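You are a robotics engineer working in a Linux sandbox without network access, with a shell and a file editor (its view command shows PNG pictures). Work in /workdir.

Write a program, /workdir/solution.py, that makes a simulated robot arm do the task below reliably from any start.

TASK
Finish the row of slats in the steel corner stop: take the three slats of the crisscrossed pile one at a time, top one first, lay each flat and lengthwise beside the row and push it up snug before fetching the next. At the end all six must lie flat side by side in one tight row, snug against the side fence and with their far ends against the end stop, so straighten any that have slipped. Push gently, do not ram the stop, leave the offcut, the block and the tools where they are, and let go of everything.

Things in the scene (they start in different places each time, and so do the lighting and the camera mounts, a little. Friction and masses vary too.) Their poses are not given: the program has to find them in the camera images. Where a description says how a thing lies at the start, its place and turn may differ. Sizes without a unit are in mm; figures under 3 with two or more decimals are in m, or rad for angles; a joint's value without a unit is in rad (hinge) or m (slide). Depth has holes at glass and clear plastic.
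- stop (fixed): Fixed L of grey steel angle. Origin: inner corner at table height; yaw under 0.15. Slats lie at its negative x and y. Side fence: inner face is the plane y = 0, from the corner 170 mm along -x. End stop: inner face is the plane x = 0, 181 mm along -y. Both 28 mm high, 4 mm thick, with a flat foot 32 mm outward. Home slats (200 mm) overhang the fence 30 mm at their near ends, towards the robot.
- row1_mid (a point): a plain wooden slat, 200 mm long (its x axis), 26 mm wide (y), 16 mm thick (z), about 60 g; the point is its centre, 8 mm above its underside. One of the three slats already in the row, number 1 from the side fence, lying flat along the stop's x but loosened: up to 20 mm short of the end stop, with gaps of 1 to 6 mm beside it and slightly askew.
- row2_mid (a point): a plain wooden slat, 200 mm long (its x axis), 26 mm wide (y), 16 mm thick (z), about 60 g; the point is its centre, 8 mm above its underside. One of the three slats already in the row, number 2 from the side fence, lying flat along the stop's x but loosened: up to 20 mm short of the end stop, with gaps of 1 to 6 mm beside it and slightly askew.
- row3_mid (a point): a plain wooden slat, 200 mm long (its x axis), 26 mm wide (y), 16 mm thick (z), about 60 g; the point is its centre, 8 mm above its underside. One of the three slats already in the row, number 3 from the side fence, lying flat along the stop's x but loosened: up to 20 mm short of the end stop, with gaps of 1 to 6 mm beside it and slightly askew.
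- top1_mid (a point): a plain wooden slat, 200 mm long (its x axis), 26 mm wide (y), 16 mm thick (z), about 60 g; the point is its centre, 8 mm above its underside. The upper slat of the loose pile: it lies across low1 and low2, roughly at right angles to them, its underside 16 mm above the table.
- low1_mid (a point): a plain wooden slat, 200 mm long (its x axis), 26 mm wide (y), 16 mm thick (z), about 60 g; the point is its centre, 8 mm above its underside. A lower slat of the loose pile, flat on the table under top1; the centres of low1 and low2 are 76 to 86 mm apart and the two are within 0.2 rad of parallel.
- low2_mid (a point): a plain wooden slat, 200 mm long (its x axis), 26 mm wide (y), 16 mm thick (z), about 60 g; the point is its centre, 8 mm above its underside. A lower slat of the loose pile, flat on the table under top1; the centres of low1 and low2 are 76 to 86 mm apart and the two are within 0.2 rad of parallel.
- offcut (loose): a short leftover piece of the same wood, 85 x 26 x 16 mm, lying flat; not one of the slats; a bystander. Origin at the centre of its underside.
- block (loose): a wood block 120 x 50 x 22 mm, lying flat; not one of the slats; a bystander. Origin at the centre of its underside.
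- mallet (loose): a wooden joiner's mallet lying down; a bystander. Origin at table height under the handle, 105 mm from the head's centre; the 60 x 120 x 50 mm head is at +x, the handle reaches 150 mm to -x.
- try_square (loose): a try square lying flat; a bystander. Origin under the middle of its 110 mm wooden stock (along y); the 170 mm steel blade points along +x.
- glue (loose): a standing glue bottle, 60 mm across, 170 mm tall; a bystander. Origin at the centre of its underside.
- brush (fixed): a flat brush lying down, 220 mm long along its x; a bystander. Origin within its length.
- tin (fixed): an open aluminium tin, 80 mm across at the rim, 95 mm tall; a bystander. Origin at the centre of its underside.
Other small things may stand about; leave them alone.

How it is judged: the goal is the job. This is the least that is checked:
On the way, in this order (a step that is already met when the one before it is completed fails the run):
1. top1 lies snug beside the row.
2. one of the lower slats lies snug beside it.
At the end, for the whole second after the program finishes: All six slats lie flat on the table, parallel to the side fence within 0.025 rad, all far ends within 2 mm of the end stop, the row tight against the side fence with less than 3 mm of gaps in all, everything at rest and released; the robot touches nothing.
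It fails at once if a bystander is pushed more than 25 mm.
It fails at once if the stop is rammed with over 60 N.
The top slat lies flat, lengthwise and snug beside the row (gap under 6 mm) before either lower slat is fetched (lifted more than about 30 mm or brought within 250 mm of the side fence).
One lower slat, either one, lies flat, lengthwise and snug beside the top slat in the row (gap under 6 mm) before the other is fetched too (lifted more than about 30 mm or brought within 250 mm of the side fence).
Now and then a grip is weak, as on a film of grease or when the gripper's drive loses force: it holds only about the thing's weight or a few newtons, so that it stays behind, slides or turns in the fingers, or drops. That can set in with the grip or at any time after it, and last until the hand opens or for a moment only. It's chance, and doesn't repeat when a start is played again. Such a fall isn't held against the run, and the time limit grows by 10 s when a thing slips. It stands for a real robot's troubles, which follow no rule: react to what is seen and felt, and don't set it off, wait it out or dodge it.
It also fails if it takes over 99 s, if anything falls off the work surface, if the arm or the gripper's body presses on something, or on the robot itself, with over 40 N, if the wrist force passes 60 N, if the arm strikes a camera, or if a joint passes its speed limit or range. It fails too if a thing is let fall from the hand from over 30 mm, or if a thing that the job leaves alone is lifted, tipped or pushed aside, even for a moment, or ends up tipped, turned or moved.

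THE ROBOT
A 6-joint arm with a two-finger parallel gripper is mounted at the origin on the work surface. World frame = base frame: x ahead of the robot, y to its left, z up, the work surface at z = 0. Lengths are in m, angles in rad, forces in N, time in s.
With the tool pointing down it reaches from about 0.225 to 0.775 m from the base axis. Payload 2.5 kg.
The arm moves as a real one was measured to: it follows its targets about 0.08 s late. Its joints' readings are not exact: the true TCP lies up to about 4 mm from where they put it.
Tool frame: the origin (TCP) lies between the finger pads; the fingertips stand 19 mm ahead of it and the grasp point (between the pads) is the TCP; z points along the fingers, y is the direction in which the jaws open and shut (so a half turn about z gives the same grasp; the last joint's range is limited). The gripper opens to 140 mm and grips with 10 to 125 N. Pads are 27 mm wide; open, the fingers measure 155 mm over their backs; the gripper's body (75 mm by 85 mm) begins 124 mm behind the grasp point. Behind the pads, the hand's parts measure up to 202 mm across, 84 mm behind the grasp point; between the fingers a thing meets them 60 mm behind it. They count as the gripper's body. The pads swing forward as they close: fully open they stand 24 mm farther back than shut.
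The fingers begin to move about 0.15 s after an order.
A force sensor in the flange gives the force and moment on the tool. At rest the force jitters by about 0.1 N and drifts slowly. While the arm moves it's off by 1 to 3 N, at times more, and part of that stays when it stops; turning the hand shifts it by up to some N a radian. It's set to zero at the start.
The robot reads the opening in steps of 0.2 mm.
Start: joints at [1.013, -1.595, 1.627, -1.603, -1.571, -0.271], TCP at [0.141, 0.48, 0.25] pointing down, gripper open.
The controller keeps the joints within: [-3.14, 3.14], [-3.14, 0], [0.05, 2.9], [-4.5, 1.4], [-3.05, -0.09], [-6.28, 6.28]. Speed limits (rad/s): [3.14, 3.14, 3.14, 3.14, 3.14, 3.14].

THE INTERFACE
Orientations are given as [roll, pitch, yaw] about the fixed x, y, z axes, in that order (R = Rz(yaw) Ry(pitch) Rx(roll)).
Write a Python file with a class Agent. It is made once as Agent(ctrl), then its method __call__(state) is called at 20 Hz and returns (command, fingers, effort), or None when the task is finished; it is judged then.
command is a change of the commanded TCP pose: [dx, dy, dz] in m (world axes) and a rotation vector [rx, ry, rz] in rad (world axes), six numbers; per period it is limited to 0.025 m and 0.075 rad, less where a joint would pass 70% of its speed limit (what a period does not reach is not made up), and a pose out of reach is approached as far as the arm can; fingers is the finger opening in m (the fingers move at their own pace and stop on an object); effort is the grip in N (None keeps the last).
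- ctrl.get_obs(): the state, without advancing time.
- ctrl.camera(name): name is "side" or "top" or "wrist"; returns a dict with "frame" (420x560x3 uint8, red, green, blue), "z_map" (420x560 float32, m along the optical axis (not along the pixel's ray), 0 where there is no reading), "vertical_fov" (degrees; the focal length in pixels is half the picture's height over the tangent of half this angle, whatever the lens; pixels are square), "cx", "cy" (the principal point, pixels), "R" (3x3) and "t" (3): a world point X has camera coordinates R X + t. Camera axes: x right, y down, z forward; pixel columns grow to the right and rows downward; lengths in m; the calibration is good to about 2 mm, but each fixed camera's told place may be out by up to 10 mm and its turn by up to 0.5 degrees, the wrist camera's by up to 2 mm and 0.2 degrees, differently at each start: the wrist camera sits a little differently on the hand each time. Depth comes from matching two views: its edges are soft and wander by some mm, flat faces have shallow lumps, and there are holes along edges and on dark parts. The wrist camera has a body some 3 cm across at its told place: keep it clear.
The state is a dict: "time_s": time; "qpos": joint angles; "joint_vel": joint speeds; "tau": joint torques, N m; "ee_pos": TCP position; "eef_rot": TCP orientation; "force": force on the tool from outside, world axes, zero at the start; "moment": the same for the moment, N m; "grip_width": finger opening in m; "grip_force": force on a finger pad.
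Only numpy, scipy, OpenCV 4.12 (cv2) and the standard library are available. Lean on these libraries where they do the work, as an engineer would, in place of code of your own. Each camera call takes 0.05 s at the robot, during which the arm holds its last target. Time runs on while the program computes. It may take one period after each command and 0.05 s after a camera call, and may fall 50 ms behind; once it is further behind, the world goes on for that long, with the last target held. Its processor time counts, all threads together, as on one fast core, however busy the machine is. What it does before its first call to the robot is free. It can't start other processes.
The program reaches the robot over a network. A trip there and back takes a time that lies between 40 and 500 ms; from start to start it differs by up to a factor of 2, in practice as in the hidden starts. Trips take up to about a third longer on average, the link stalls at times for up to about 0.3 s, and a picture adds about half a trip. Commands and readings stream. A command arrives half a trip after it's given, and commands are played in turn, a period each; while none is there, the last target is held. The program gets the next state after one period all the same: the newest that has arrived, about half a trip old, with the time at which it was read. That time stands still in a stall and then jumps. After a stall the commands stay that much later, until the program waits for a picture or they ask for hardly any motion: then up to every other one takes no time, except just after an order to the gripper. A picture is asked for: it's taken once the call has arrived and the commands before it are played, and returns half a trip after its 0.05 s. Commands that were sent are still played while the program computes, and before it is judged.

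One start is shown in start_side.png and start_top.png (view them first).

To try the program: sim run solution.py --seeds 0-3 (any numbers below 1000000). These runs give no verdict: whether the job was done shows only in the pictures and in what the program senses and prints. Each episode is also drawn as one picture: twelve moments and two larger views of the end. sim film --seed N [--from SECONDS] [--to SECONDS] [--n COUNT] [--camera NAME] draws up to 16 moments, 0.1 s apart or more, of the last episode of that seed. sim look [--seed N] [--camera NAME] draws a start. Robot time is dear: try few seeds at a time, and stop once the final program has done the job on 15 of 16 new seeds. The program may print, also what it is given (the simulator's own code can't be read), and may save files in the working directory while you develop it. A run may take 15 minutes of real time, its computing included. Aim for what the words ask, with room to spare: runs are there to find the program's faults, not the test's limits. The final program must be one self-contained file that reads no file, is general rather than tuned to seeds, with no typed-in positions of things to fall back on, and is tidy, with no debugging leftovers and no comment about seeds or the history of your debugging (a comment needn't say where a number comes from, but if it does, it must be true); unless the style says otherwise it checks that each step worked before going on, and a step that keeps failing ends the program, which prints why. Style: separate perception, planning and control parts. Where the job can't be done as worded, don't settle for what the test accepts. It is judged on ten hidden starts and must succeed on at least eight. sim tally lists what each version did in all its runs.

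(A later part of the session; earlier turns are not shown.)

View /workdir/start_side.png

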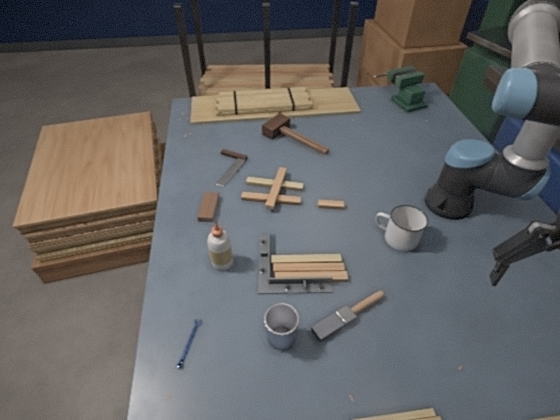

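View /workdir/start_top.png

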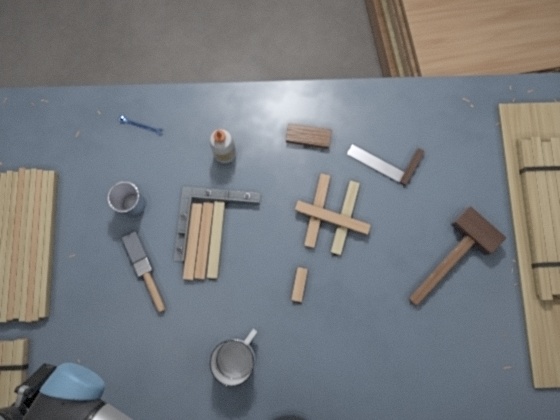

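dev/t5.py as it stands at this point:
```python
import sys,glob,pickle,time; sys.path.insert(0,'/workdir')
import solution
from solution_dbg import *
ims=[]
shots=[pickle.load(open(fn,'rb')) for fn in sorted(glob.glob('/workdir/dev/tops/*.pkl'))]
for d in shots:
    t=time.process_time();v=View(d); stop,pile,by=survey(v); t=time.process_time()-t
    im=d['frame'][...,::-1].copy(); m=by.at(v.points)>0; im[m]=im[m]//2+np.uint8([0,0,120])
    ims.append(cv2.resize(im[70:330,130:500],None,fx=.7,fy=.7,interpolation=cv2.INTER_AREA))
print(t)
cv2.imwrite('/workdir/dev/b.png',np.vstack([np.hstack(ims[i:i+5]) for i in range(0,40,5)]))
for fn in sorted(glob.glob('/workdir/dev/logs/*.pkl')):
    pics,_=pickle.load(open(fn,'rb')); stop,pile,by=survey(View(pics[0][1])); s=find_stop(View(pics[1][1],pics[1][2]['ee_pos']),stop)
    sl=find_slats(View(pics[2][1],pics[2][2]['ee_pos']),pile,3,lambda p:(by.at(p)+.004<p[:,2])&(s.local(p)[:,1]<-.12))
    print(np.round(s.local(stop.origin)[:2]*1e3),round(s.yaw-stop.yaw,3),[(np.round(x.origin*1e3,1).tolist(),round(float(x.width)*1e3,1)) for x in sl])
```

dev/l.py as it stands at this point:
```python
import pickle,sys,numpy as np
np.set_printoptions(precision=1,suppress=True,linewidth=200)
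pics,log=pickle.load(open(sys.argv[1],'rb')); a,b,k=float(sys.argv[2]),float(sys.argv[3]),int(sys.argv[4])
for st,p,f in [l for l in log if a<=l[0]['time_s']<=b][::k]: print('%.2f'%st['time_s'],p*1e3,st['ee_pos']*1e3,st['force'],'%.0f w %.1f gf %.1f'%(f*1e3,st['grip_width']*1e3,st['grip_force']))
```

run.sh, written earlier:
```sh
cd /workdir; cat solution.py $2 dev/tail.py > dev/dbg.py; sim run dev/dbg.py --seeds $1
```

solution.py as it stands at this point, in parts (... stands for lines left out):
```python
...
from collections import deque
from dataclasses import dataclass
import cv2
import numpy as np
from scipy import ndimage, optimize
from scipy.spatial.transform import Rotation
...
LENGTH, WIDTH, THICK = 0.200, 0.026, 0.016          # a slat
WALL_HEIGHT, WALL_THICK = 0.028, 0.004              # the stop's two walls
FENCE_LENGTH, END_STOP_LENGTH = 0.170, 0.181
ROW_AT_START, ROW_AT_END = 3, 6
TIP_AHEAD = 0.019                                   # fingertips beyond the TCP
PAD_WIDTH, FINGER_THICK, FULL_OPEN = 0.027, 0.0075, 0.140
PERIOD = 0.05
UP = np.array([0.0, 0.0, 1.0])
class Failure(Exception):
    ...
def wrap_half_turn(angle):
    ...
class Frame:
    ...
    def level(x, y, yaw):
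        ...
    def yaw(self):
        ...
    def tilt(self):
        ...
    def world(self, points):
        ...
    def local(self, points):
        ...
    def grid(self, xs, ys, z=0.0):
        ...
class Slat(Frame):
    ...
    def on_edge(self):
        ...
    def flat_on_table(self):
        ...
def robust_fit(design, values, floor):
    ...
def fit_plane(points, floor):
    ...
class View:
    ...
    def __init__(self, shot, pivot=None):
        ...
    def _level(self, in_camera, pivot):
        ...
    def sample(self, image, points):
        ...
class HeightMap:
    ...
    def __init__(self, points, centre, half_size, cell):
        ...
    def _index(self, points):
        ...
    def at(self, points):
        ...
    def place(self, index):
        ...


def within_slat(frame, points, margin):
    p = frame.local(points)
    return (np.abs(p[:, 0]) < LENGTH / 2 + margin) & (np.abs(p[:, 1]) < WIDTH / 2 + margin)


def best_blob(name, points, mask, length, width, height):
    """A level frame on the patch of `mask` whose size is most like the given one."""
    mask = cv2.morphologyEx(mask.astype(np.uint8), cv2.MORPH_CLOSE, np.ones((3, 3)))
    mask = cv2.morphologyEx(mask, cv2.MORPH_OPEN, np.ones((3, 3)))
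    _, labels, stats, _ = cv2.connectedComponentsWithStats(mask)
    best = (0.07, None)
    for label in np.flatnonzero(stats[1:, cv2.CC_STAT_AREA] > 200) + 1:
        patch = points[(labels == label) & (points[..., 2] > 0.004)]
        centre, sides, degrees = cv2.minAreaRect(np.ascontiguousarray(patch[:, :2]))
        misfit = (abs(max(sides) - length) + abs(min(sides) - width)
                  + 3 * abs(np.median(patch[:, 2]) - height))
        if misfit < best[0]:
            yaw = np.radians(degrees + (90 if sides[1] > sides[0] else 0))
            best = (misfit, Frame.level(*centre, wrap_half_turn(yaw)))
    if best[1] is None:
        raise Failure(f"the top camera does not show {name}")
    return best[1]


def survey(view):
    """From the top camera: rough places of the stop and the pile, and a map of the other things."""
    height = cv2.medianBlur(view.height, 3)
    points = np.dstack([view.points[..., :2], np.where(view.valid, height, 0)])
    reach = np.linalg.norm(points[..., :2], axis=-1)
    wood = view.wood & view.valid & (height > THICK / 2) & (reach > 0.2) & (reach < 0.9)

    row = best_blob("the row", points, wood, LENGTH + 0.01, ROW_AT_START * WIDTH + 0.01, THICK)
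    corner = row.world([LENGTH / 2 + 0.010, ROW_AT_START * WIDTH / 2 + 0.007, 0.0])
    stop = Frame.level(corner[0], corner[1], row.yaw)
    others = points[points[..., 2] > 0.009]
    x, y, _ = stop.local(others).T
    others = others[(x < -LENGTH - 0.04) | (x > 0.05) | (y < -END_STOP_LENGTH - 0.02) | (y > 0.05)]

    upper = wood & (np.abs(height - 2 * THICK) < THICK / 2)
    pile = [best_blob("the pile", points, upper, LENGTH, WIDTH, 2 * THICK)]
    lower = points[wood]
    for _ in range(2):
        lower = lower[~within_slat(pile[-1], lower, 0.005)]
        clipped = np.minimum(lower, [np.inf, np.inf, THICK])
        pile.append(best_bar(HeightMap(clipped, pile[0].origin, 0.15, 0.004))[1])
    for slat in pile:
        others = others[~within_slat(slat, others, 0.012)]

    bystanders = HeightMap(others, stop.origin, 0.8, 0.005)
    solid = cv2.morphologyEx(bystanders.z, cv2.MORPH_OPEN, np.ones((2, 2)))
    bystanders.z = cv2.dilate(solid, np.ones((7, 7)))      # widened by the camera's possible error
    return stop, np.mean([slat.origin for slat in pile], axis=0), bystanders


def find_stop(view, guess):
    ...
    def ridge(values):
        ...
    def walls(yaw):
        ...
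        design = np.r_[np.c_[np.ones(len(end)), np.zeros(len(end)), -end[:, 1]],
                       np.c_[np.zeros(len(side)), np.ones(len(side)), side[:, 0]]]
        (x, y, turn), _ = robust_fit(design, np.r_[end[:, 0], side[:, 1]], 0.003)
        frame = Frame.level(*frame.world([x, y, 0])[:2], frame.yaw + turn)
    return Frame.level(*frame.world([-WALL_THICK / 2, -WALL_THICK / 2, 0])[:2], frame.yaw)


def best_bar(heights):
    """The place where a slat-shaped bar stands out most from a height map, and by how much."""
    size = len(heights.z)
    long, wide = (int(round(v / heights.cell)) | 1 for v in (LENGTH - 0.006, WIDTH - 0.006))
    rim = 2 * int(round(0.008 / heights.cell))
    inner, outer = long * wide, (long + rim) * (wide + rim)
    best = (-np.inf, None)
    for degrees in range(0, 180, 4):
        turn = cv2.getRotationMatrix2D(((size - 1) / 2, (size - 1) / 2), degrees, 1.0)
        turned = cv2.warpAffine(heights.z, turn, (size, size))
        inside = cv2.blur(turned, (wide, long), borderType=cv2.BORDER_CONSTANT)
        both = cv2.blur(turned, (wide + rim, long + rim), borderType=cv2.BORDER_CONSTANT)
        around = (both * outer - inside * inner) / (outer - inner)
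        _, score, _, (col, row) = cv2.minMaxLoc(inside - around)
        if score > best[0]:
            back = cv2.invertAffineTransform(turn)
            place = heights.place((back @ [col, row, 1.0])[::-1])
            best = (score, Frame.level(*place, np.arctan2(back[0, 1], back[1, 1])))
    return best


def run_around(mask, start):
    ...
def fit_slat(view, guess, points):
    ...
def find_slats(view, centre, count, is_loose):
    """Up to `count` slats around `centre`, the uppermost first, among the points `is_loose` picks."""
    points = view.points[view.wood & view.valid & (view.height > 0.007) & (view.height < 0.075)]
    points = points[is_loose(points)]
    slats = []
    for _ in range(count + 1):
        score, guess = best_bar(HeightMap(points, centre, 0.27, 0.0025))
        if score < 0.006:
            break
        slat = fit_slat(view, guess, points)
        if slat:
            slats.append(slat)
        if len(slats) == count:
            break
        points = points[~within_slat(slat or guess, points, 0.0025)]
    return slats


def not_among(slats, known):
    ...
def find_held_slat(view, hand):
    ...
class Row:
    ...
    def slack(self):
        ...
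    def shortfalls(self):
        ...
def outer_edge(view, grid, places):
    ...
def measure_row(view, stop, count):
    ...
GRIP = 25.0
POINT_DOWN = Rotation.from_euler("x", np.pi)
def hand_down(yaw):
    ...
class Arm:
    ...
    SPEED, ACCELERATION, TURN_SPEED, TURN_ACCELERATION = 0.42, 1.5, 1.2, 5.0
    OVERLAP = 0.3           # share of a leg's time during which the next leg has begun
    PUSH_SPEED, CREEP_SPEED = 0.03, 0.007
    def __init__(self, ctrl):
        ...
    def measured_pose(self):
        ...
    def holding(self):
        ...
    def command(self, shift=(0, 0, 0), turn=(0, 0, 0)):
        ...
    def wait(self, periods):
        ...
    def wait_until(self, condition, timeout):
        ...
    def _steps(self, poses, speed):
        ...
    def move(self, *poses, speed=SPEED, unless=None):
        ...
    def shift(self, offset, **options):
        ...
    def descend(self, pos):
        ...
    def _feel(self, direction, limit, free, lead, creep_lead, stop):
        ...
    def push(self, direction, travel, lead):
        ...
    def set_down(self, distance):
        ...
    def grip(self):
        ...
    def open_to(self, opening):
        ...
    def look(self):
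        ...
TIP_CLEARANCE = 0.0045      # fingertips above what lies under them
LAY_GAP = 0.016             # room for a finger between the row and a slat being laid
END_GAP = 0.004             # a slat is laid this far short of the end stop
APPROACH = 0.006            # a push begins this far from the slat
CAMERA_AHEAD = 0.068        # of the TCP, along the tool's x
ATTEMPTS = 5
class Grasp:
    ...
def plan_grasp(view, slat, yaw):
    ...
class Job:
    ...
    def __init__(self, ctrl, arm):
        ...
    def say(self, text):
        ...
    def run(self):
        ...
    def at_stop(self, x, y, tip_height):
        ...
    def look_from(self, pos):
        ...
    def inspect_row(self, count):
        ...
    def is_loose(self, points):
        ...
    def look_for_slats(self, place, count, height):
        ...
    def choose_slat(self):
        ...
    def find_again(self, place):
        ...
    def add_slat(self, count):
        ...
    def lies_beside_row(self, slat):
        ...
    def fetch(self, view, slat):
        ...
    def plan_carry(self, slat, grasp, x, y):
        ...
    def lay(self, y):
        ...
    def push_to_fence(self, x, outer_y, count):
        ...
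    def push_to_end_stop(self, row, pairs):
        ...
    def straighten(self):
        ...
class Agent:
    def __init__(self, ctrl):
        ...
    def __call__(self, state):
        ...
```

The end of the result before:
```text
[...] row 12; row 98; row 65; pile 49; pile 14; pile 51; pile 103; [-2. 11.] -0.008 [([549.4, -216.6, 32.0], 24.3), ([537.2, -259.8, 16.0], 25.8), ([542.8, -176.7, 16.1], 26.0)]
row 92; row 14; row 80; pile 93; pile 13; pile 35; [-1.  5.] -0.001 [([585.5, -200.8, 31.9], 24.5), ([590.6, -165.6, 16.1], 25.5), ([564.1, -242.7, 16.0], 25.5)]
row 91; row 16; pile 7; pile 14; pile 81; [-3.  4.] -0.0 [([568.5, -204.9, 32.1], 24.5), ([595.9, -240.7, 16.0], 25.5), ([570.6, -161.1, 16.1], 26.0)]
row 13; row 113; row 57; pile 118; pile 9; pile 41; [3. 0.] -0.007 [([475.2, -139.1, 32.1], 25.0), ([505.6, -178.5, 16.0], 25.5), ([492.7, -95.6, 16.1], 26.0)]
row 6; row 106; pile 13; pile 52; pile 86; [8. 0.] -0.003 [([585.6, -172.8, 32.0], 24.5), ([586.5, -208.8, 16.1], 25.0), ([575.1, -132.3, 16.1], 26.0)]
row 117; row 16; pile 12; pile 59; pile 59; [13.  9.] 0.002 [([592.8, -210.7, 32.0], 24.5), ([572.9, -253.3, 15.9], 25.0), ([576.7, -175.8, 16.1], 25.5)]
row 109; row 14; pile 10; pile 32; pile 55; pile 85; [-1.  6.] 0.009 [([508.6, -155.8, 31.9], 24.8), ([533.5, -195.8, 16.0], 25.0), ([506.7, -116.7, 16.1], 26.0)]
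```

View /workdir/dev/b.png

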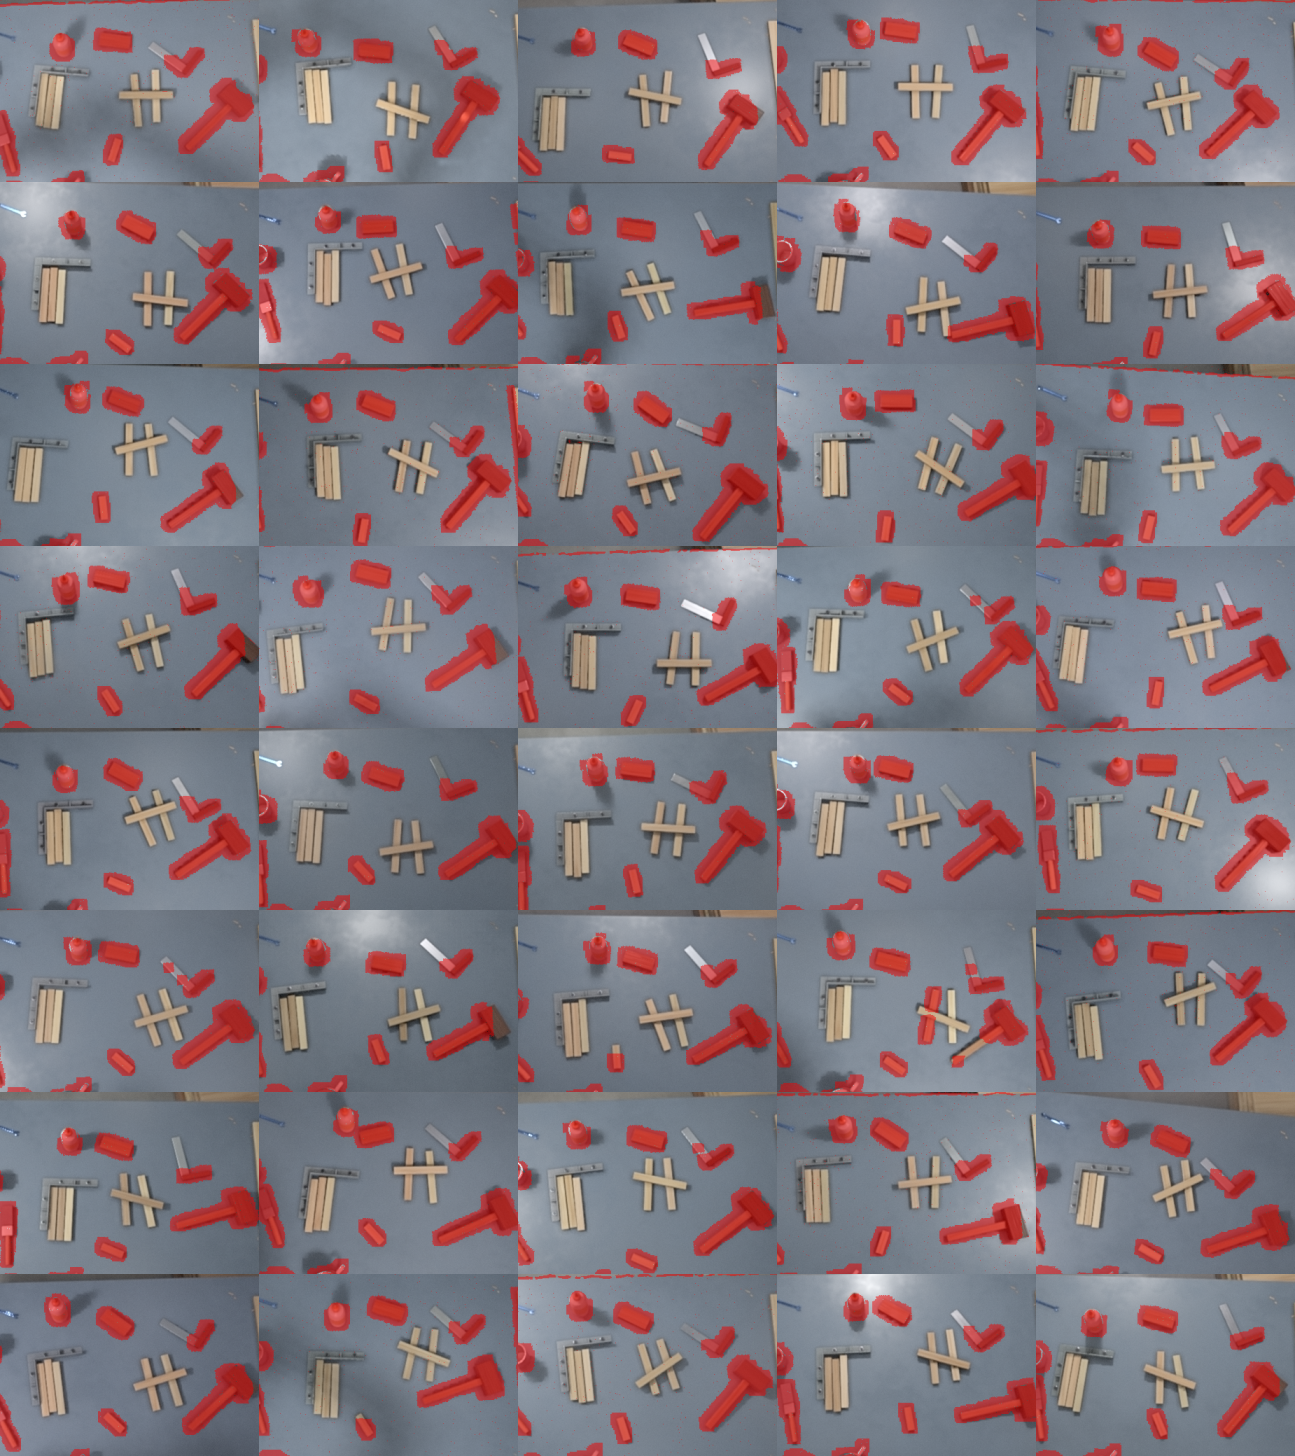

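```bash
cd /workdir; python3 - <<'E'
s=open('solution.py').read()
def rep(a,b):
    global s
    assert s.count(a)==1,a
    s=s.replace(a,b)
a=s.index("def best_blob"); b=s.index("def survey")
s=s[:a]+'''def find_patches(points, mask, length, width, height):
    """Level frames on the patches of `mask` that have about this size, the likest first."""
    mask = cv2.morphologyEx(mask.astype(np.uint8), cv2.MORPH_CLOSE, np.ones((3, 3)))
    mask = cv2.morphologyEx(mask, cv2.MORPH_OPEN, np.ones((3, 3)))
    _, labels, stats, _ = cv2.connectedComponentsWithStats(mask)
    patches = []
    for label in np.flatnonzero(stats[1:, cv2.CC_STAT_AREA] > 200) + 1:
        patch = points[(labels == label) & (points[..., 2] > 0.004)]
        centre, sides, degrees = cv2.minAreaRect(np.ascontiguousarray(patch[:, :2]))
        misfit = (abs(max(sides) - length) + abs(min(sides) - width)
                  + 3 * abs(np.median(patch[:, 2]) - height))
        if misfit < 0.05:
            yaw = np.radians(degrees + (90 if sides[1] > sides[0] else 0))
            patches.append((misfit, Frame.level(*centre, wrap_half_turn(yaw))))
    return [frame for _, frame in sorted(patches, key=lambda patch: patch[0])]


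def pile_under(top, wood):
    """The pile that `top` would crown, and how clearly its fainter lower slat stands out."""
    pile, scores = [top], []
    wood = np.minimum(wood, [np.inf, np.inf, THICK])
    for _ in range(2):
        wood = wood[~within_slat(pile[-1], wood, 0.003)]
        score, bar = best_bar(HeightMap(wood, top.origin, 0.17, 0.004), radius=0.08)
        pile.append(bar)
        scores.append(score * abs(np.sin(bar.yaw - top.yaw)))
    return min(scores), pile


'''+s[b:]
rep("""    row = best_blob("the row", points, wood, LENGTH + 0.01, ROW_AT_START * WIDTH + 0.01, THICK)
""","""    rows = find_patches(points, wood, LENGTH + 0.01, ROW_AT_START * WIDTH + 0.01, THICK)
    if not rows:
        raise Failure("the top camera does not show the row")
    row = rows[0]
""")
a=s.index("    pile = [best_blob"); b=s.index("    for slat in pile:")
s=s[:a]+'''    piles = [pile_under(top, points[wood]) for top in find_patches(points, upper, LENGTH, WIDTH, 2 * THICK)]
    score, pile = max(piles, key=lambda pile: pile[0], default=(0.0, None))
    if score < 0.004:
        raise Failure("the top camera does not show the pile")
'''+s[b:]
rep('''def best_bar(heights):
    """The place where a slat-shaped bar stands out most from a height map, and by how much."""
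    size = len(heights.z)
''','''def best_bar(heights, radius):
    """By how much a slat-shaped bar stands out most, and where, within `radius` of a map's middle."""
    size = len(heights.z)
    allowed = cv2.circle(np.zeros((size, size), np.uint8), (size // 2, size // 2),
                         int(radius / heights.cell), 1, cv2.FILLED)
''')
rep("minMaxLoc(inside - around)","minMaxLoc(inside - around, allowed)")
rep("best_bar(HeightMap(points, centre, 0.27, 0.0025))","best_bar(HeightMap(points, centre, 0.27, 0.0025), radius=0.22)")
open('solution.py','w').write(s)
open('dev/solution_dbg.py','w').write(s.replace("    if score < 0.004:","    print([round(float(p[0])*1e3,1) for p in piles],end=' ')\n    if score < 0.004:"))
E
python3 dev/t5.py
```

View /workdir/dev/b.png

```text
[7.6] [7.3] [7.8, 0.2] [8.8, 0.1] [7.3] [7.2] [7.1, 0.1, 0.2] [7.4, 0.1, 0.0] [6.9, 0.0] [7.7] [6.8, 0.1, 0.2] [7.5, 0.1] [7.4, 0.1] [7.0, 0.2, 0.3] [7.2] [7.0, 0.1] [7.7] [6.7, 0.2] [6.9, 0.1, 0.0] [7.5, 0.3] [7.2, 0.0] [7.1, 0.2, 0.0] [6.8, 0.2, 0.0] [7.1, 0.0] [6.9, 0.0, 0.2] [7.1, 0.1] [7.0, 0.2] [7.1, 0.0] [7.3] [6.7] [6.7] [7.1] [6.9] [6.7, 0.0] [5.9] [7.2, 0.2, 0.1] [7.3, 0.1, 0.1] [7.2] [6.9] [7.6] 0.08087377000000018
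[6.5] [6. 4.] 0.009 [([596.6, -196.7, 31.9], 24.5), ([569.7, -233.9, 16.0], 25.5), ([580.5, -158.0, 16.1], 26.0)]
[6.9, 0.1] [8. 6.] 0.009 [([540.9, -158.3, 32.0], 24.0), ([552.2, -193.1, 16.0], 24.5), ([533.3, -119.5, 16.0], 25.5)]
[7.0, 0.1] [-2. 11.] -0.008 [([549.4, -216.6, 32.0], 24.3), ([537.2, -259.8, 16.0], 25.8), ([542.8, -176.7, 16.1], 26.0)]
[7.0, 0.0] [-1.  5.] -0.001 [([585.5, -200.8, 31.9], 24.5), ([590.6, -165.6, 16.1], 25.5), ([564.1, -242.7, 16.0], 25.5)]
[6.3, 0.1] [-3.  4.] -0.0 [([568.5, -204.9, 32.1], 24.5), ([595.9, -240.7, 16.0], 25.5), ([570.6, -161.1, 16.1], 26.0)]
[7.4, 0.2] [3. 0.] -0.007 [([475.2, -139.1, 32.1], 25.0), ([505.6, -178.5, 16.0], 25.5), ([492.7, -95.6, 16.1], 26.0)]
[6.9] [8. 0.] -0.003 [([585.6, -172.7, 32.0], 24.5), ([586.3, -208.9, 16.1], 25.0), ([575.2, -132.3, 16.1], 26.0)]
[7.3] [13.  9.] 0.002 [([592.8, -210.7, 32.0], 24.5), ([572.9, -253.3, 15.9], 25.0), ([576.7, -175.8, 16.1], 25.5)]
[7.5, 0.1] [-1.  6.] 0.009 [([508.6, -155.8, 31.9], 24.8), ([533.5, -195.8, 16.0], 25.0), ([506.7, -116.7, 16.1], 26.0)]
```

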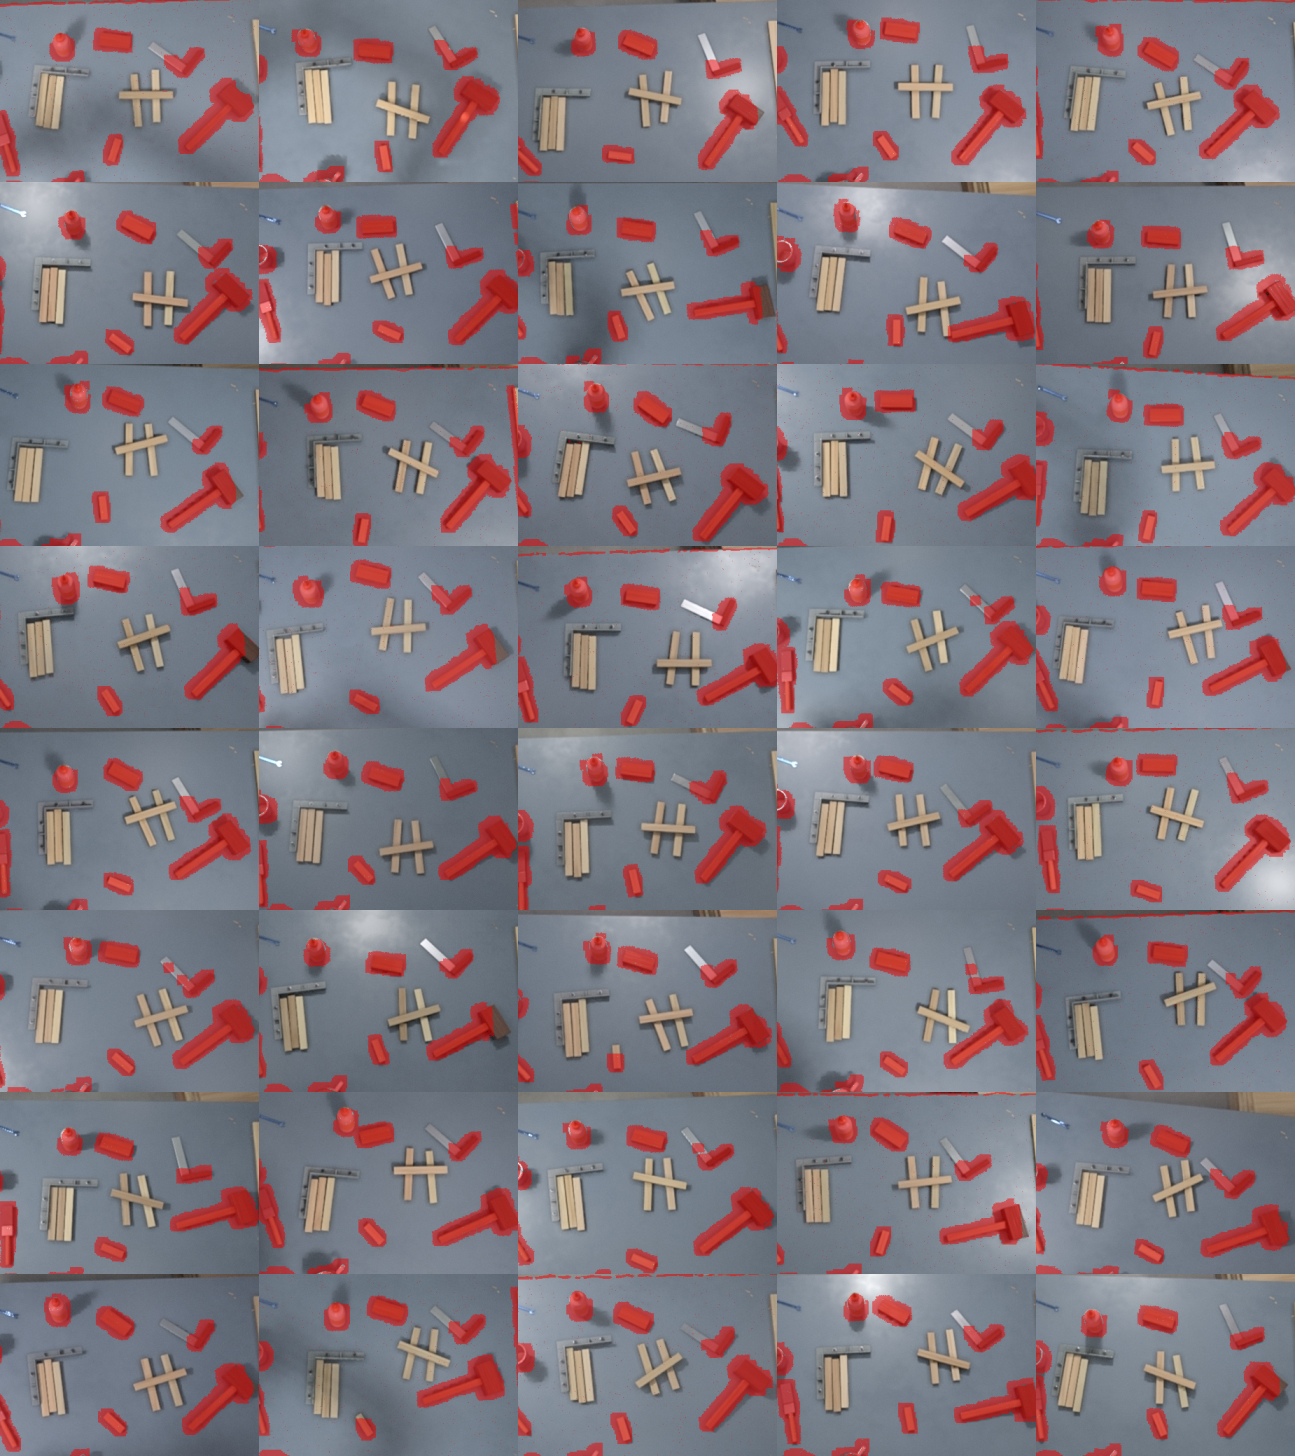

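```bash
cd /workdir; sed -i 's/if score < 0.004:/if score < 0.003:/' solution.py; cat > dev/inj2.py <<'E'


_B=Agent
class Agent(_B):
    left=0
    def __call__(s,st):
        r=super().__call__(st)
        if r is None or s.job.row is None: return r
        k=s.job.row.count
        if not hasattr(s,'done'): s.done=set()
        tip=s.arm.pos[2]-s.job.table_z-TIP_AHEAD
        if s.arm.fingers==0 and s.arm.holding and st['grip_force']>10 and k not in s.done and r[0][2]<-1e-5 and tip<{3:.06,4:.032,5:.019}[k]:
            s.done.add(k); s.left=2; print('inject',st['time_s'],tip)
        if s.left: s.left-=1; return r[0],.03,r[2]
        return r
E
sh dev/run.sh 108 dev/inj2.py; sh dev/run.sh 128 dev/inj2.py
```

```text
seed 108: ran (64.16 s, 0.14 s of it while the program computed)
  peaks (forces smoothed over 0.04 s; joint_speed as a share of its limit): {'wrist_N': 22.29, 'joint_speed': 0.38}
  printed:
    inject 10.4167 0.039881849363055555
     11.3 s  the slat is not in the hand; looking for it
     18.0 s  4 slats: gaps -0.2 mm, ends short by [15.8 11.8 12.5  2.3] mm
     25.9 s  4 slats: gaps -0.2 mm, ends short by [0.3 0.  0.  0. ] mm
    inject 32.2917 0.02847010617891396
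     33.1 s  the slat is not in the hand; looking for it
     39.4 s  5 slats: gaps -0.5 mm, ends short by [0.3 0.3 0.  0.3 3.8] mm
     43.8 s  5 slats: gaps -0.2 mm, ends short by [0.3 0.  0.3 0.3 0.8] mm
    inject 51.1833 0.018968111942624526
     52.0 s  the slat is not in the hand; looking for it
     58.4 s  6 slats: gaps -0.5 mm, ends short by [0.3 0.  0.  0.  0.5 3.8] mm
     62.8 s  6 slats: gaps -0.5 mm, ends short by [0.3 0.  0.3 0.  0.3 0. ] mm
     62.8 s  done
    /workdir/dev/logs/16196206.pkl
seed 108 drawn, picture: /workdir/pics/film_53_108.png
1 run
seed 128: ran (64.12 s, 0.17 s of it while the program computed)
  peaks (forces smoothed over 0.04 s; joint_speed as a share of its limit): {'wrist_N': 24.38, 'joint_speed': 0.49}
  printed:
    inject 10.2333 0.039881849363055555
     11.1 s  the slat is not in the hand; looking for it
     18.3 s  4 slats: gaps -0.7 mm, ends short by [18.   9.5  4.5  2.3] mm
     25.4 s  4 slats: gaps -0.7 mm, ends short by [ 0.  -0.3 -0.3  0. ] mm
    inject 31.75 0.02847010617891396
     32.6 s  the slat is not in the hand; looking for it
     39.6 s  5 slats: gaps -0.7 mm, ends short by [0.3 0.  0.3 0.  4. ] mm
     43.6 s  5 slats: gaps -1.0 mm, ends short by [0.3 0.  0.3 0.  0.3] mm
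    inject 51.0333 0.01894999999999999
     52.0 s  the slat is not in the hand; looking for it
     58.8 s  6 slats: gaps -0.7 mm, ends short by [0.3 0.  0.  0.  0.3 3.8] mm
     62.7 s  6 slats: gaps -0.7 mm, ends short by [0.3 0.  0.  0.  0.  0.3] mm
     62.7 s  done
    /workdir/dev/logs/16270196.pkl
seed 128 drawn, picture: /workdir/pics/film_54_128.png
1 run
```

View /workdir/pics/film_53_108.png

```bash
cd /workdir; python3 dev/l.py dev/logs/16196206.pkl 31.9 33.6 2; sed -n '/^# Control/,$p' solution.py; awk 'length>110' solution.py
```

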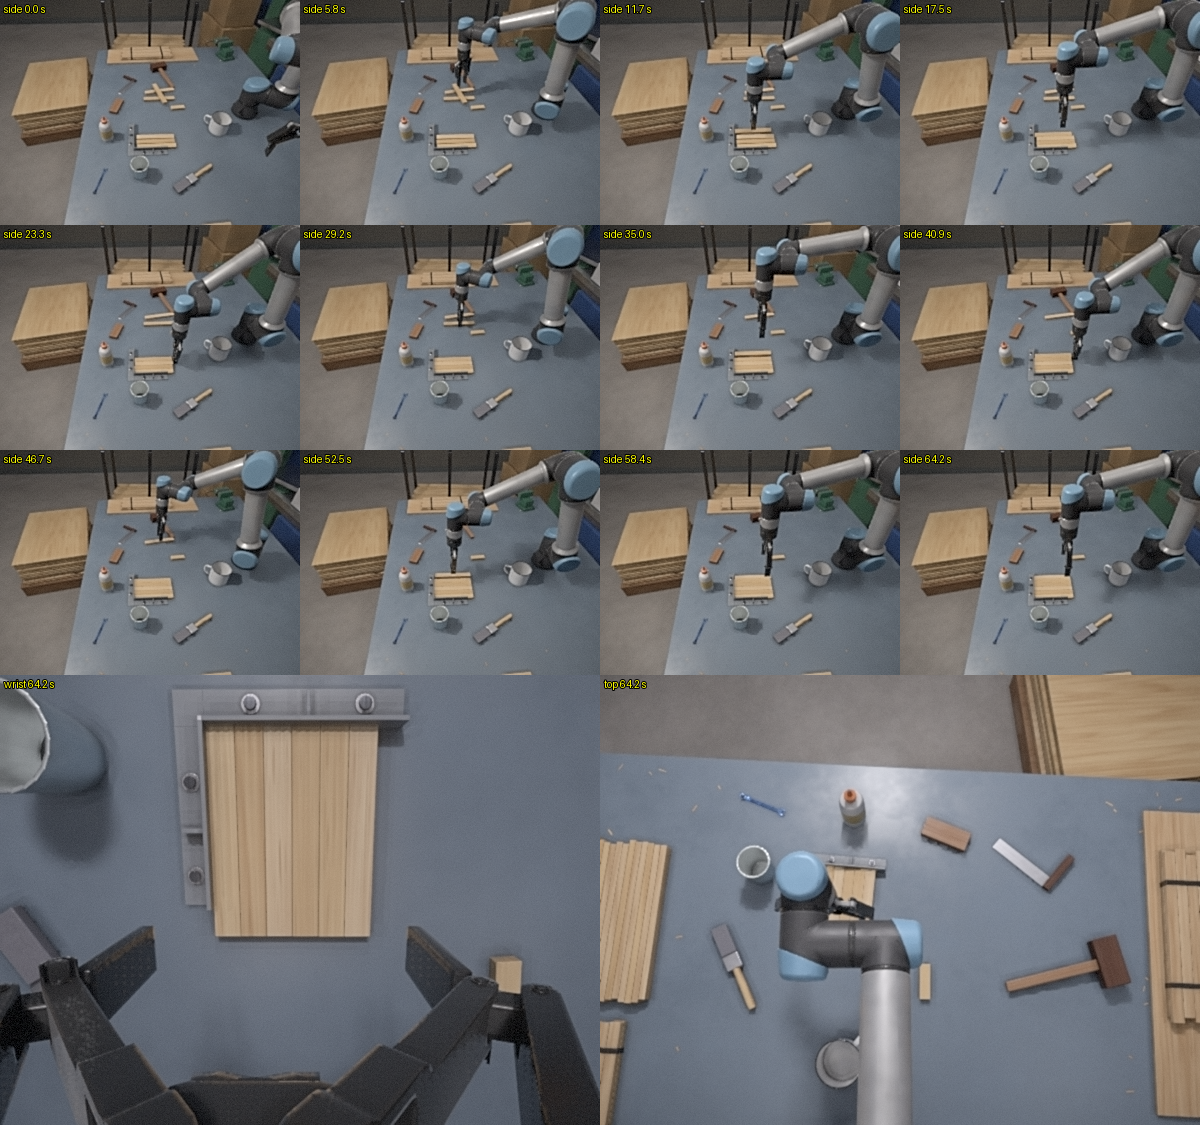

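```text
31.99 [571.6 103.2  59.1] [571.7 103.2  59.1] [ 1.7 -2.7 -1.2] 0 w 24.6 gf 25.3
32.09 [571.4 103.2  58.5] [571.7 103.1  59.1] [ 1.7 -2.8 -1.4] 0 w 24.6 gf 25.3
32.19 [571.4 103.2  54. ] [571.6 103.2  59.1] [ 1.9 -2.9 -1.5] 0 w 24.6 gf 25.3
32.29 [571.4 103.2  47.1] [571.5 103.2  58.4] [ 1.9 -3.1 -0.8] 0 w 24.6 gf 25.3
32.39 [571.4 103.2  41. ] [571.4 103.2  54.5] [ 1.3 -1.8 -1.4] 0 w 24.6 gf 25.3
32.49 [571.4 103.2  38.6] [571.4 103.2  48.4] [ 1.3 -2.9 -0.9] 0 w 24.6 gf 25.3
32.58 [571.4 103.2  38.6] [571.3 103.2  42.6] [ 1.4 -2.1 -0.4] 0 w 29.4 gf 0.0
32.69 [571.4 103.2  38.3] [571.2 103.2  38.9] [ 1.5 -3.2 -0.5] 0 w 20.0 gf 0.0
32.78 [571.4 103.2  38.3] [571.3 103.2  38.5] [ 1.5 -3.1 -0.6] 34 w 0.7 gf 0.0
32.89 [571.4 103.2  38.3] [571.4 103.2  38.4] [ 1.4 -3.  -0.4] 34 w 0.0 gf 0.0
33.00 [571.4 103.2  38.3] [571.4 103.2  38.2] [ 1.6 -3.1 -0.1] 34 w 0.9 gf 0.0
33.08 [571.4 103.2  38.3] [571.4 103.2  38.2] [ 1.3 -3.3 -0.3] 34 w 20.2 gf 0.0
33.18 [571.4 103.2  43.9] [571.4 103.2  38.2] [ 1.5 -2.9 -0.1] 34 w 34.0 gf 0.0
33.28 [571.4 103.2  56.6] [571.3 103.2  38.3] [ 1.5 -2.7 -0.4] 34 w 34.0 gf 0.0
33.39 [571.4 103.2  66.8] [571.1 103.2  42.5] [ 0.9 -2.7 -1.3] 34 w 34.0 gf 0.0
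33.50 [571.  103.2  69.9] [571.3 103.2  54.8] [ 1.8 -2.9 -0.2] 140 w 34.0 gf 0.0
33.59 [567.8 103.3  82.7] [571.6 103.2  64.7] [ 2.  -2.6  0.4] 140 w 34.0 gf 0.0
# Control
# =============================================================================

GRIP = 25.0
POINT_DOWN = Rotation.from_euler("x", np.pi)


def hand_down(yaw):
    """Tool pointing down, its x along `yaw`; the jaws open across that direction."""
    return Rotation.from_euler("z", yaw) * POINT_DOWN


class Arm:
    """Keeps the commanded pose and turns motions into one command per period."""

    SPEED, ACCELERATION, TURN_SPEED, TURN_ACCELERATION = 0.42, 1.5, 1.2, 5.0
    OVERLAP = 0.3           # share of a leg's time during which the next leg has begun
    PUSH_SPEED, CREEP_SPEED = 0.03, 0.007

    def __init__(self, ctrl):
        self.ctrl = ctrl
        self.state = ctrl.get_obs()
        self.fingers = FULL_OPEN
        self.pos, self.rot = self.measured_pose()

    def measured_pose(self):
        return np.array(self.state["ee_pos"]), Rotation.from_euler("xyz", self.state["eef_rot"])

    @property
    def holding(self):
        return 0.7 * THICK < self.state["grip_width"] < WIDTH + 0.006

    def command(self, shift=(0, 0, 0), turn=(0, 0, 0)):
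        self.pos = self.pos + shift
        self.rot = Rotation.from_rotvec(turn) * self.rot
        return np.r_[shift, turn], self.fingers, GRIP

    def wait(self, periods):
        for _ in range(periods):
            yield self.command()

    def wait_until(self, condition, timeout):
        for _ in range(int(timeout / PERIOD)):
            if condition():
                return True
            yield self.command()
        return False

    def _steps(self, poses, speed):
        """Per-period shifts and turns through `poses`, with rounded corners."""
        legs, start, previous = [], 0, 0
        pos, rot = self.pos, self.rot
        for next_pos, next_rot in poses:
            leg = np.r_[next_pos - pos, (next_rot * rot.inv()).as_rotvec()]
            distance, angle = np.linalg.norm(leg[:3]), np.linalg.norm(leg[3:])
            seconds = np.pi * max(distance / speed / 2, np.sqrt(distance / self.ACCELERATION / 2),
                                  angle / self.TURN_SPEED / 2, np.sqrt(angle / self.TURN_ACCELERATION / 2))
            periods = max(2, int(np.ceil(seconds / PERIOD)))
            start += previous - int(self.OVERLAP * min(previous, periods))
            legs.append((start, np.outer(-np.diff(np.cos(np.linspace(0, np.pi, periods + 1))) / 2, leg)))
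            pos, rot, previous = next_pos, next_rot, periods
        steps = np.zeros((start + previous, 6))
        for first, leg in legs:
            steps[first:first + len(leg)] += leg
        return steps

    def move(self, *poses, speed=SPEED, unless=None):
        """Go through (position, rotation) poses; brake and return False if `unless()` comes true."""
        for step in self._steps(poses, speed):
            if unless and unless():
                for share in (0.7, 0.4, 0.15):
                    yield self.command(share * step[:3], share * step[3:])
                return False
            yield self.command(step[:3], step[3:])
        return True

    def shift(self, offset, **options):
        return self.move((self.pos + offset, self.rot), **options)

    def descend(self, pos):
        """Go down to `pos` through what should be free space; go back up and return False on a bump."""
        start, rest = self.pos, self.state["force"][2]
        clear = yield from self.move((pos, self.rot), speed=0.08,
                                     unless=lambda: self.state["force"][2] - rest > 12.0)
        if not clear:
            yield from self.move((start, self.rot))
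        return clear

    def _feel(self, direction, limit, free, lead, creep_lead, stop):
        """Advance until the wrist meets resistance or `stop()`, at most `limit`; creep beyond `free`.

        The readings come late, so the command never gets more than a set lead ahead of the
        measured position: that bounds the contact force however long the link stalls.
        """
        start = self.pos
        recent = deque([self.state["force"] @ direction], maxlen=20)
        for _ in range(int(10.0 / PERIOD)):
            force = self.state["force"] @ direction
            sent, done = (self.pos - start) @ direction, (self.state["ee_pos"] - start) @ direction
            if np.median(recent) - force > 6.0 or stop() or done > limit - 0.0005:
                return
            recent.append(force)
            quick = min(free, done + lead, sent + self.PUSH_SPEED * PERIOD)
            slow = min(done + creep_lead, sent + self.CREEP_SPEED * PERIOD)
            yield self.command(direction * (min(limit, max(sent, quick, slow)) - sent))

    def push(self, direction, travel, lead):
        """Push with the fingers until they meet resistance, expected after `travel`, and back off."""
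        yield from self._feel(direction, travel + 0.008, travel - 0.003, lead, creep_lead=0.0018,
                              stop=lambda: self.state["grip_force"] > 1.5)
        yield from self.shift(-0.007 * direction)

    def set_down(self, distance):
        """Creep down by `distance`, or until the held thing lands or is lost."""
        return self._feel(-UP, max(distance, 0.0), 0.0, 0.0, creep_lead=0.0015,
                          stop=lambda: not self.holding)

    def grip(self):
        """Shut the fingers until they stop; returns whether they hold something slat-sized."""
        self.fingers = 0.0
        yield from self.wait_until(lambda: self.state["grip_width"] < WIDTH + 0.004, 2.0)
        yield from self.wait_until(lambda: self.state["grip_force"] > GRIP / 2 or not self.holding, 0.5)
        return self.holding

    def open_to(self, opening):
        self.fingers = opening
        if not (yield from self.wait_until(lambda: self.state["grip_width"] > opening - 0.002, 2.5)):
            raise Failure("the fingers do not open")

    def look(self):
        """A wrist picture from the present pose."""
        yield from self.wait(3)
        shot = self.ctrl.camera("wrist")
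        yield from self.wait(1)
        yield from self.wait_until(lambda: np.abs(self.state["joint_vel"]).max() < 0.02, 1.0)
        pos, rot = self.measured_pose()
        if np.linalg.norm(pos - self.pos) > 0.002 or (rot * self.rot.inv()).magnitude() > 0.01:
            self.pos, self.rot = pos, rot       # the controller has cut some command short
        return View(shot, self.pos)


# =============================================================================
# Planning
# =============================================================================

TIP_CLEARANCE = 0.0045      # fingertips above what lies under them
LAY_GAP = 0.016             # room for a finger between the row and a slat being laid
END_GAP = 0.004             # a slat is laid this far short of the end stop
APPROACH = 0.006            # a push begins this far from the slat
CAMERA_AHEAD = 0.068        # of the TCP, along the tool's x
ATTEMPTS = 5


@dataclass
class Grasp:
    pos: np.ndarray
    rot: Rotation
    opening: float
    offset: float           # from the slat's centre, along the tool's x
    depth: float            # fingertips below the slat's upper face


def plan_grasp(view, slat, yaw):
    """A grasp across the slat, near its middle, with room for both fingers; None if there is none.

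    Of the two ways round, the one nearer to `yaw` is taken.
    """
    if slat.tilt < 0.04:
        axes = Frame.level(0, 0, slat.yaw).axes
    else:
        axes = slat.axes
    if np.cos(slat.yaw - yaw) < 0:
        axes = axes * [-1, -1, 1]
    frame = Frame(slat.origin, axes)
    p = frame.local(view.points[view.valid & (view.height < 0.1)])
    p = p[(np.abs(p[:, 0]) < 0.06) & (np.abs(p[:, 1]) < 0.04) & (np.abs(p[:, 1]) > slat.width / 2 + 0.004)]
    options = []
    for offset in (0.0, 0.01, -0.01, 0.02, -0.02, 0.035, -0.035):
        for play in (0.012, 0.007, 0.004):
            opening = slat.width + 2 * play
            under = p[(np.abs(p[:, 0] - offset) < PAD_WIDTH / 2 + 0.004)
                      & (np.abs(p[:, 1]) < opening / 2 + FINGER_THICK + 0.002)]
            if len(under) < 50:
                continue
            depth = min(THICK - TIP_CLEARANCE, -np.percentile(under[:, 2], 96) - 0.003)
            if depth > 0.007:
                pos = frame.world([offset, 0, TIP_AHEAD - depth]) + view.table_z * UP
                grasp = Grasp(pos, Rotation.from_matrix(axes) * POINT_DOWN, opening, offset, depth)
                options.append((abs(offset) - 3 * play - 4 * depth, grasp))
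    return min(options, key=lambda option: option[0])[1] if options else None


class Job:
    """The task, step by step. Every method that moves the arm is a generator of commands."""

    def __init__(self, ctrl, arm):
        self.ctrl, self.arm = ctrl, arm
        self.stop = self.pile = self.bystanders = self.row = None
        self.table_z = 0.0      # at the stop, in the arm's readings
        self.waiting = []       # slats of the pile whose turn has not come
        self.lost_at = None     # where the slat in work left the hand

    def say(self, text):
        print(f"{self.arm.state['time_s']:5.1f} s  {text}")

    def run(self):
        self.stop, self.pile, self.bystanders = survey(View(self.ctrl.camera("top")))
        self.row = yield from self.inspect_row(ROW_AT_START)
        if np.isnan(self.row.slack):
            raise Failure("the wrist camera does not show three slats in the stop")
        for count in range(ROW_AT_START + 1, ROW_AT_END + 1):
            yield from self.add_slat(count)
            yield from self.straighten()

    # --- looking

    def at_stop(self, x, y, tip_height):
        """The hand's pose, square to the stop, with the fingertips at this place in its frame."""
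        return self.stop.world([x, y, self.table_z + tip_height + TIP_AHEAD]), hand_down(self.stop.yaw)

    def look_from(self, pos):
        """Rise clear of the work, open the hand out of the camera's way and take a picture."""
        arm = self.arm
        if arm.pos[2] < 0.08:
            yield from arm.shift(0.03 * UP)
        arm.fingers = FULL_OPEN
        above = np.r_[arm.pos[:2], max(arm.pos[2], 0.12)]
        way = [(above, arm.rot)] if np.linalg.norm(pos[:2] - arm.pos[:2]) > 0.12 else []
        yield from arm.move(*way, (pos, hand_down(self.stop.yaw)))
        return (yield from arm.look())

    def inspect_row(self, count):
        for height in (0.155, 0.2):
            pos, _ = self.at_stop(-0.085 - CAMERA_AHEAD, -0.075, height)
            view = yield from self.look_from(pos)
            stop = find_stop(view, self.stop)
            if stop:
                self.stop, self.table_z = stop, view.table_z
                return measure_row(view, stop, count)
        raise Failure("the wrist camera does not show the stop")

    def is_loose(self, points):
        """Which points belong neither to the row nor to a bystander."""
        x, y, z = self.stop.local(points).T
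        in_row = ((x > -LENGTH - 0.03) & (x < 0.005) & (y > self.row.edges.min() - 0.001) & (y < 0.005)
                  & (z < THICK + 0.004))
        return ~in_row & (z > self.bystanders.at(points) + 0.004)

    def look_for_slats(self, place, count, height):
        pos = np.r_[place[:2], height] + self.stop.axes[:, 0] * (0.03 - CAMERA_AHEAD)
        view = yield from self.look_from(pos)
        return view, find_slats(view, place, count, self.is_loose)

    def choose_slat(self):
        """The pile's next slat: the top one, else the one nearer to the row."""
        count = ROW_AT_END - self.row.count
        place = np.mean([slat.origin for slat in self.waiting], axis=0) if self.waiting else self.pile
        for height in (0.19, 0.24, 0.29):
            view, slats = yield from self.look_for_slats(place, count, height)
            if len(slats) == count:
                slats.sort(key=lambda slat: (slat.origin[2] < 1.5 * THICK, -self.stop.local(slat.origin)[1]))
                self.waiting = slats[1:]
                return view, slats[0]
            if slats:
                place = np.mean([slat.origin for slat in slats], axis=0)
        raise Failure(f"the pile shows {len(slats)} slats instead of {count}")

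    def find_again(self, place):
        """The slat in work, after it was last known to be near `place`."""
        beside_row = self.stop.world([-LENGTH / 2, self.row.edges.min() - WIDTH, 0])
        for place in (place, (self.pile + beside_row) / 2, beside_row, self.pile):
            for _ in range(2):
                view, slats = yield from self.look_for_slats(place, len(self.waiting) + 1, 0.22)
                slats = not_among(slats, self.waiting)
                if not slats:
                    break
                if np.linalg.norm(slats[0].origin[:2] - place[:2]) < 0.07:
                    return view, slats[0]
                place = slats[0].origin
        raise Failure("the slat in work cannot be found")

    # --- one slat

    def add_slat(self, count):
        view, slat = yield from self.choose_slat()
        for _ in range(ATTEMPTS):
            if slat.on_edge:
                raise Failure("the slat has fallen on its edge")
            if self.lies_beside_row(slat):
                place = self.stop.local(slat.origin)
                place[1] -= 0.5 * PAD_WIDTH * abs(wrap_half_turn(slat.yaw - self.stop.yaw))
            else:
                place = yield from self.fetch(view, slat)
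            if place is None:
                self.say("the slat is not in the hand; looking for it")
                view, slat = yield from self.find_again(self.lost_at)
                continue
            yield from self.push_to_fence(place[0], place[1] - WIDTH / 2, count)
            row = yield from self.inspect_row(count)
            if row.flat and row.slack < 0.003:
                self.row = row
                return
            self.say(f"slat {count} is not snug yet")
            view, slat = yield from self.find_again(self.stop.world(place))
        raise Failure(f"slat {count} is not in the row after {ATTEMPTS} attempts")

    def lies_beside_row(self, slat):
        """Whether pushing alone will bring the slat home."""
        x, y, _ = self.stop.local(slat.origin)
        gap = self.row.edges.min() - y - WIDTH / 2
        askew = abs(wrap_half_turn(slat.yaw - self.stop.yaw))
        return (slat.flat_on_table and -0.015 < gap < 0.03 and askew < 0.25
                and -LENGTH / 2 - 0.035 < x < -LENGTH / 2 + 0.002)

    def fetch(self, view, slat):
        """Pick the slat up and lay it beside the row.

        Returns its centre in the stop's frame, or None if it was lost (near `lost_at`).
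        """
        arm = self.arm
        self.lost_at = slat.origin
        grasp = plan_grasp(view, slat, self.stop.yaw)
        if grasp is None:
            raise Failure("there is no room for the fingers beside the slat")
        arm.fingers = grasp.opening
        yield from arm.move((grasp.pos - grasp.rot.apply([0, 0, 0.03]), grasp.rot))
        if not (yield from arm.descend(grasp.pos)):
            return None
        yield from arm.wait(2)
        if not (yield from arm.grip()):
            yield from arm.open_to(grasp.opening)
            return None
        y = self.row.edges.min() - LAY_GAP - WIDTH / 2
        x = -END_GAP - LENGTH / 2
        carried = yield from arm.move(*self.plan_carry(slat, grasp, x, y), speed=0.22,
                                      unless=lambda: not arm.holding)
        laid = carried and (yield from self.lay(y))
        if not laid:
            self.lost_at = np.array(arm.state["ee_pos"])
            return None
        return np.array([x, y, 0.0])

    def plan_carry(self, slat, grasp, x, y):
        """Poses that take the held slat to above (x, y), low, and squared up before it nears the stop."""
        start = self.stop.local(grasp.pos)
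        x += grasp.offset
        bend_y = y if start[1] > y - 0.08 else min(y, max(start[1], -END_STOP_LENGTH - 0.04))
        corners = np.array([start[:2], [x, bend_y], [x, y]])
        turn = wrap_half_turn(slat.yaw - self.stop.yaw)
        below = max(WALL_HEIGHT - 0.006, slat.origin[2] - THICK + LENGTH / 2 * abs(slat.axes[2, 0]))
        for share in np.linspace(0, 2, 25):
            centre = [np.interp(share, [0, 1, 2], corners[:, axis]) for axis in (0, 1)]
            swept = Frame.level(*self.stop.world([*centre, 0])[:2], self.stop.yaw + turn * max(0, 1 - share))
            outline = swept.grid(np.linspace(-0.5, 0.5, 21) * LENGTH - grasp.offset, [-WIDTH, 0.0, WIDTH])
            below = max(below, self.bystanders.at(outline).max())
        tip_height = below + 0.014 + THICK - grasp.depth
        lift = self.at_stop(*start[:2], tip_height)[0], grasp.rot
        return [lift] + [self.at_stop(*corner, tip_height) for corner in corners[1:]]

    def lay(self, y):
        """See how the slat sits in the hand, set it down at `y` and let go; False if it was lost."""
        arm = self.arm
        view = yield from arm.look()
        held = find_held_slat(view, Frame.level(*arm.pos[:2], self.stop.yaw))
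        if held is None or not arm.holding:
            return False
        reach, top = held
        # Should the slat drop now, the fingers shut above it: below that height the hand only creeps.
        low, rot = self.at_stop(-END_GAP - reach, y, THICK + 0.004)
        rest = min(top - THICK - (arm.pos[2] - low[2]), THICK + 0.001)
        yield from arm.move((np.r_[low[:2], arm.pos[2]], rot))
        yield from arm.move((low, rot), speed=0.08)
        yield from arm.set_down(rest)
        laid = arm.holding
        yield from arm.open_to(WIDTH + 0.008)
        return laid

    # --- pushing

    def push_to_fence(self, x, outer_y, count):
        """With the back of the shut fingers, push the slat whose outer side is at (x, outer_y)."""
        arm = self.arm
        y = outer_y - FINGER_THICK - APPROACH
        hover = self.at_stop(x, y, THICK + 0.01)
        if arm.pos[2] < hover[0][2]:
            yield from arm.shift((hover[0][2] - arm.pos[2]) * UP)
        arm.fingers = 0.0
        yield from arm.move(hover)
        if (yield from arm.descend(self.at_stop(x, y, TIP_CLEARANCE)[0])):
            travel = -count * WIDTH - FINGER_THICK - y
            yield from arm.push(self.stop.axes[:, 1], travel, lead=0.006)

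    def push_to_end_stop(self, row, pairs):
        """Push slats home two at a time, a finger's edge on each; `pairs` holds each first lane."""
        arm = self.arm
        towards = self.stop.axes[:, 0]
        arm.fingers = WIDTH - FINGER_THICK
        for index, lane in enumerate(pairs):
            passed = row.ends[pairs[index - 1] + 2 if index else lane:lane + 2]
            x = np.nan_to_num(passed, nan=-LENGTH - 0.03).min() - PAD_WIDTH / 2 - APPROACH
            y = -(lane + 1) * WIDTH
            low = self.at_stop(x, y, TIP_CLEARANCE)
            if index == 0:
                yield from arm.move(self.at_stop(x, y, THICK + 0.015))
                if not (yield from arm.descend(low[0])):
                    return
            else:
                yield from arm.shift((x - self.stop.local(arm.pos)[0]) * towards)
                yield from arm.move(low)
            yield from arm.push(towards, -LENGTH - PAD_WIDTH / 2 - x, lead=0.004)

    def straighten(self):
        """Push the row against both walls until the camera finds it tight."""
        for attempt in range(ATTEMPTS + 1):
            row = self.row
            if not row.flat or np.isnan(row.slack):
                raise Failure("the slats of the row no longer lie flat side by side")
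            short = np.flatnonzero(~(row.shortfalls < (0.0014 if attempt else 0.0011)))
            self.say(f"{row.count} slats: gaps {row.slack * 1000:.1f} mm, "
                     f"ends short by {np.round(row.shortfalls * 1000, 1)} mm")
            if len(short) == 0 and row.slack < 0.0015:
                return
            if attempt == ATTEMPTS:
                raise Failure("the row does not come tight")
            if len(short) and row.slack < 0.006:
                pairs = []
                for lane in short:
                    if not pairs or lane > pairs[-1] + 1:
                        pairs.append(min(lane, row.count - 2))
                yield from self.push_to_end_stop(row, pairs)
            else:
                yield from self.push_to_fence(-LENGTH / 2, row.edges.min(), row.count)
            self.row = yield from self.inspect_row(row.count)


class Agent:
    def __init__(self, ctrl):
        self.arm = Arm(ctrl)
        self.job = Job(ctrl, self.arm)
        self.commands = self.job.run()

    def __call__(self, state):
        self.arm.state = state
        try:
            return next(self.commands)
        except StopIteration:
            self.job.say("done")
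        except Failure as reason:
            self.job.say(f"giving up: {reason}")
        return None
```

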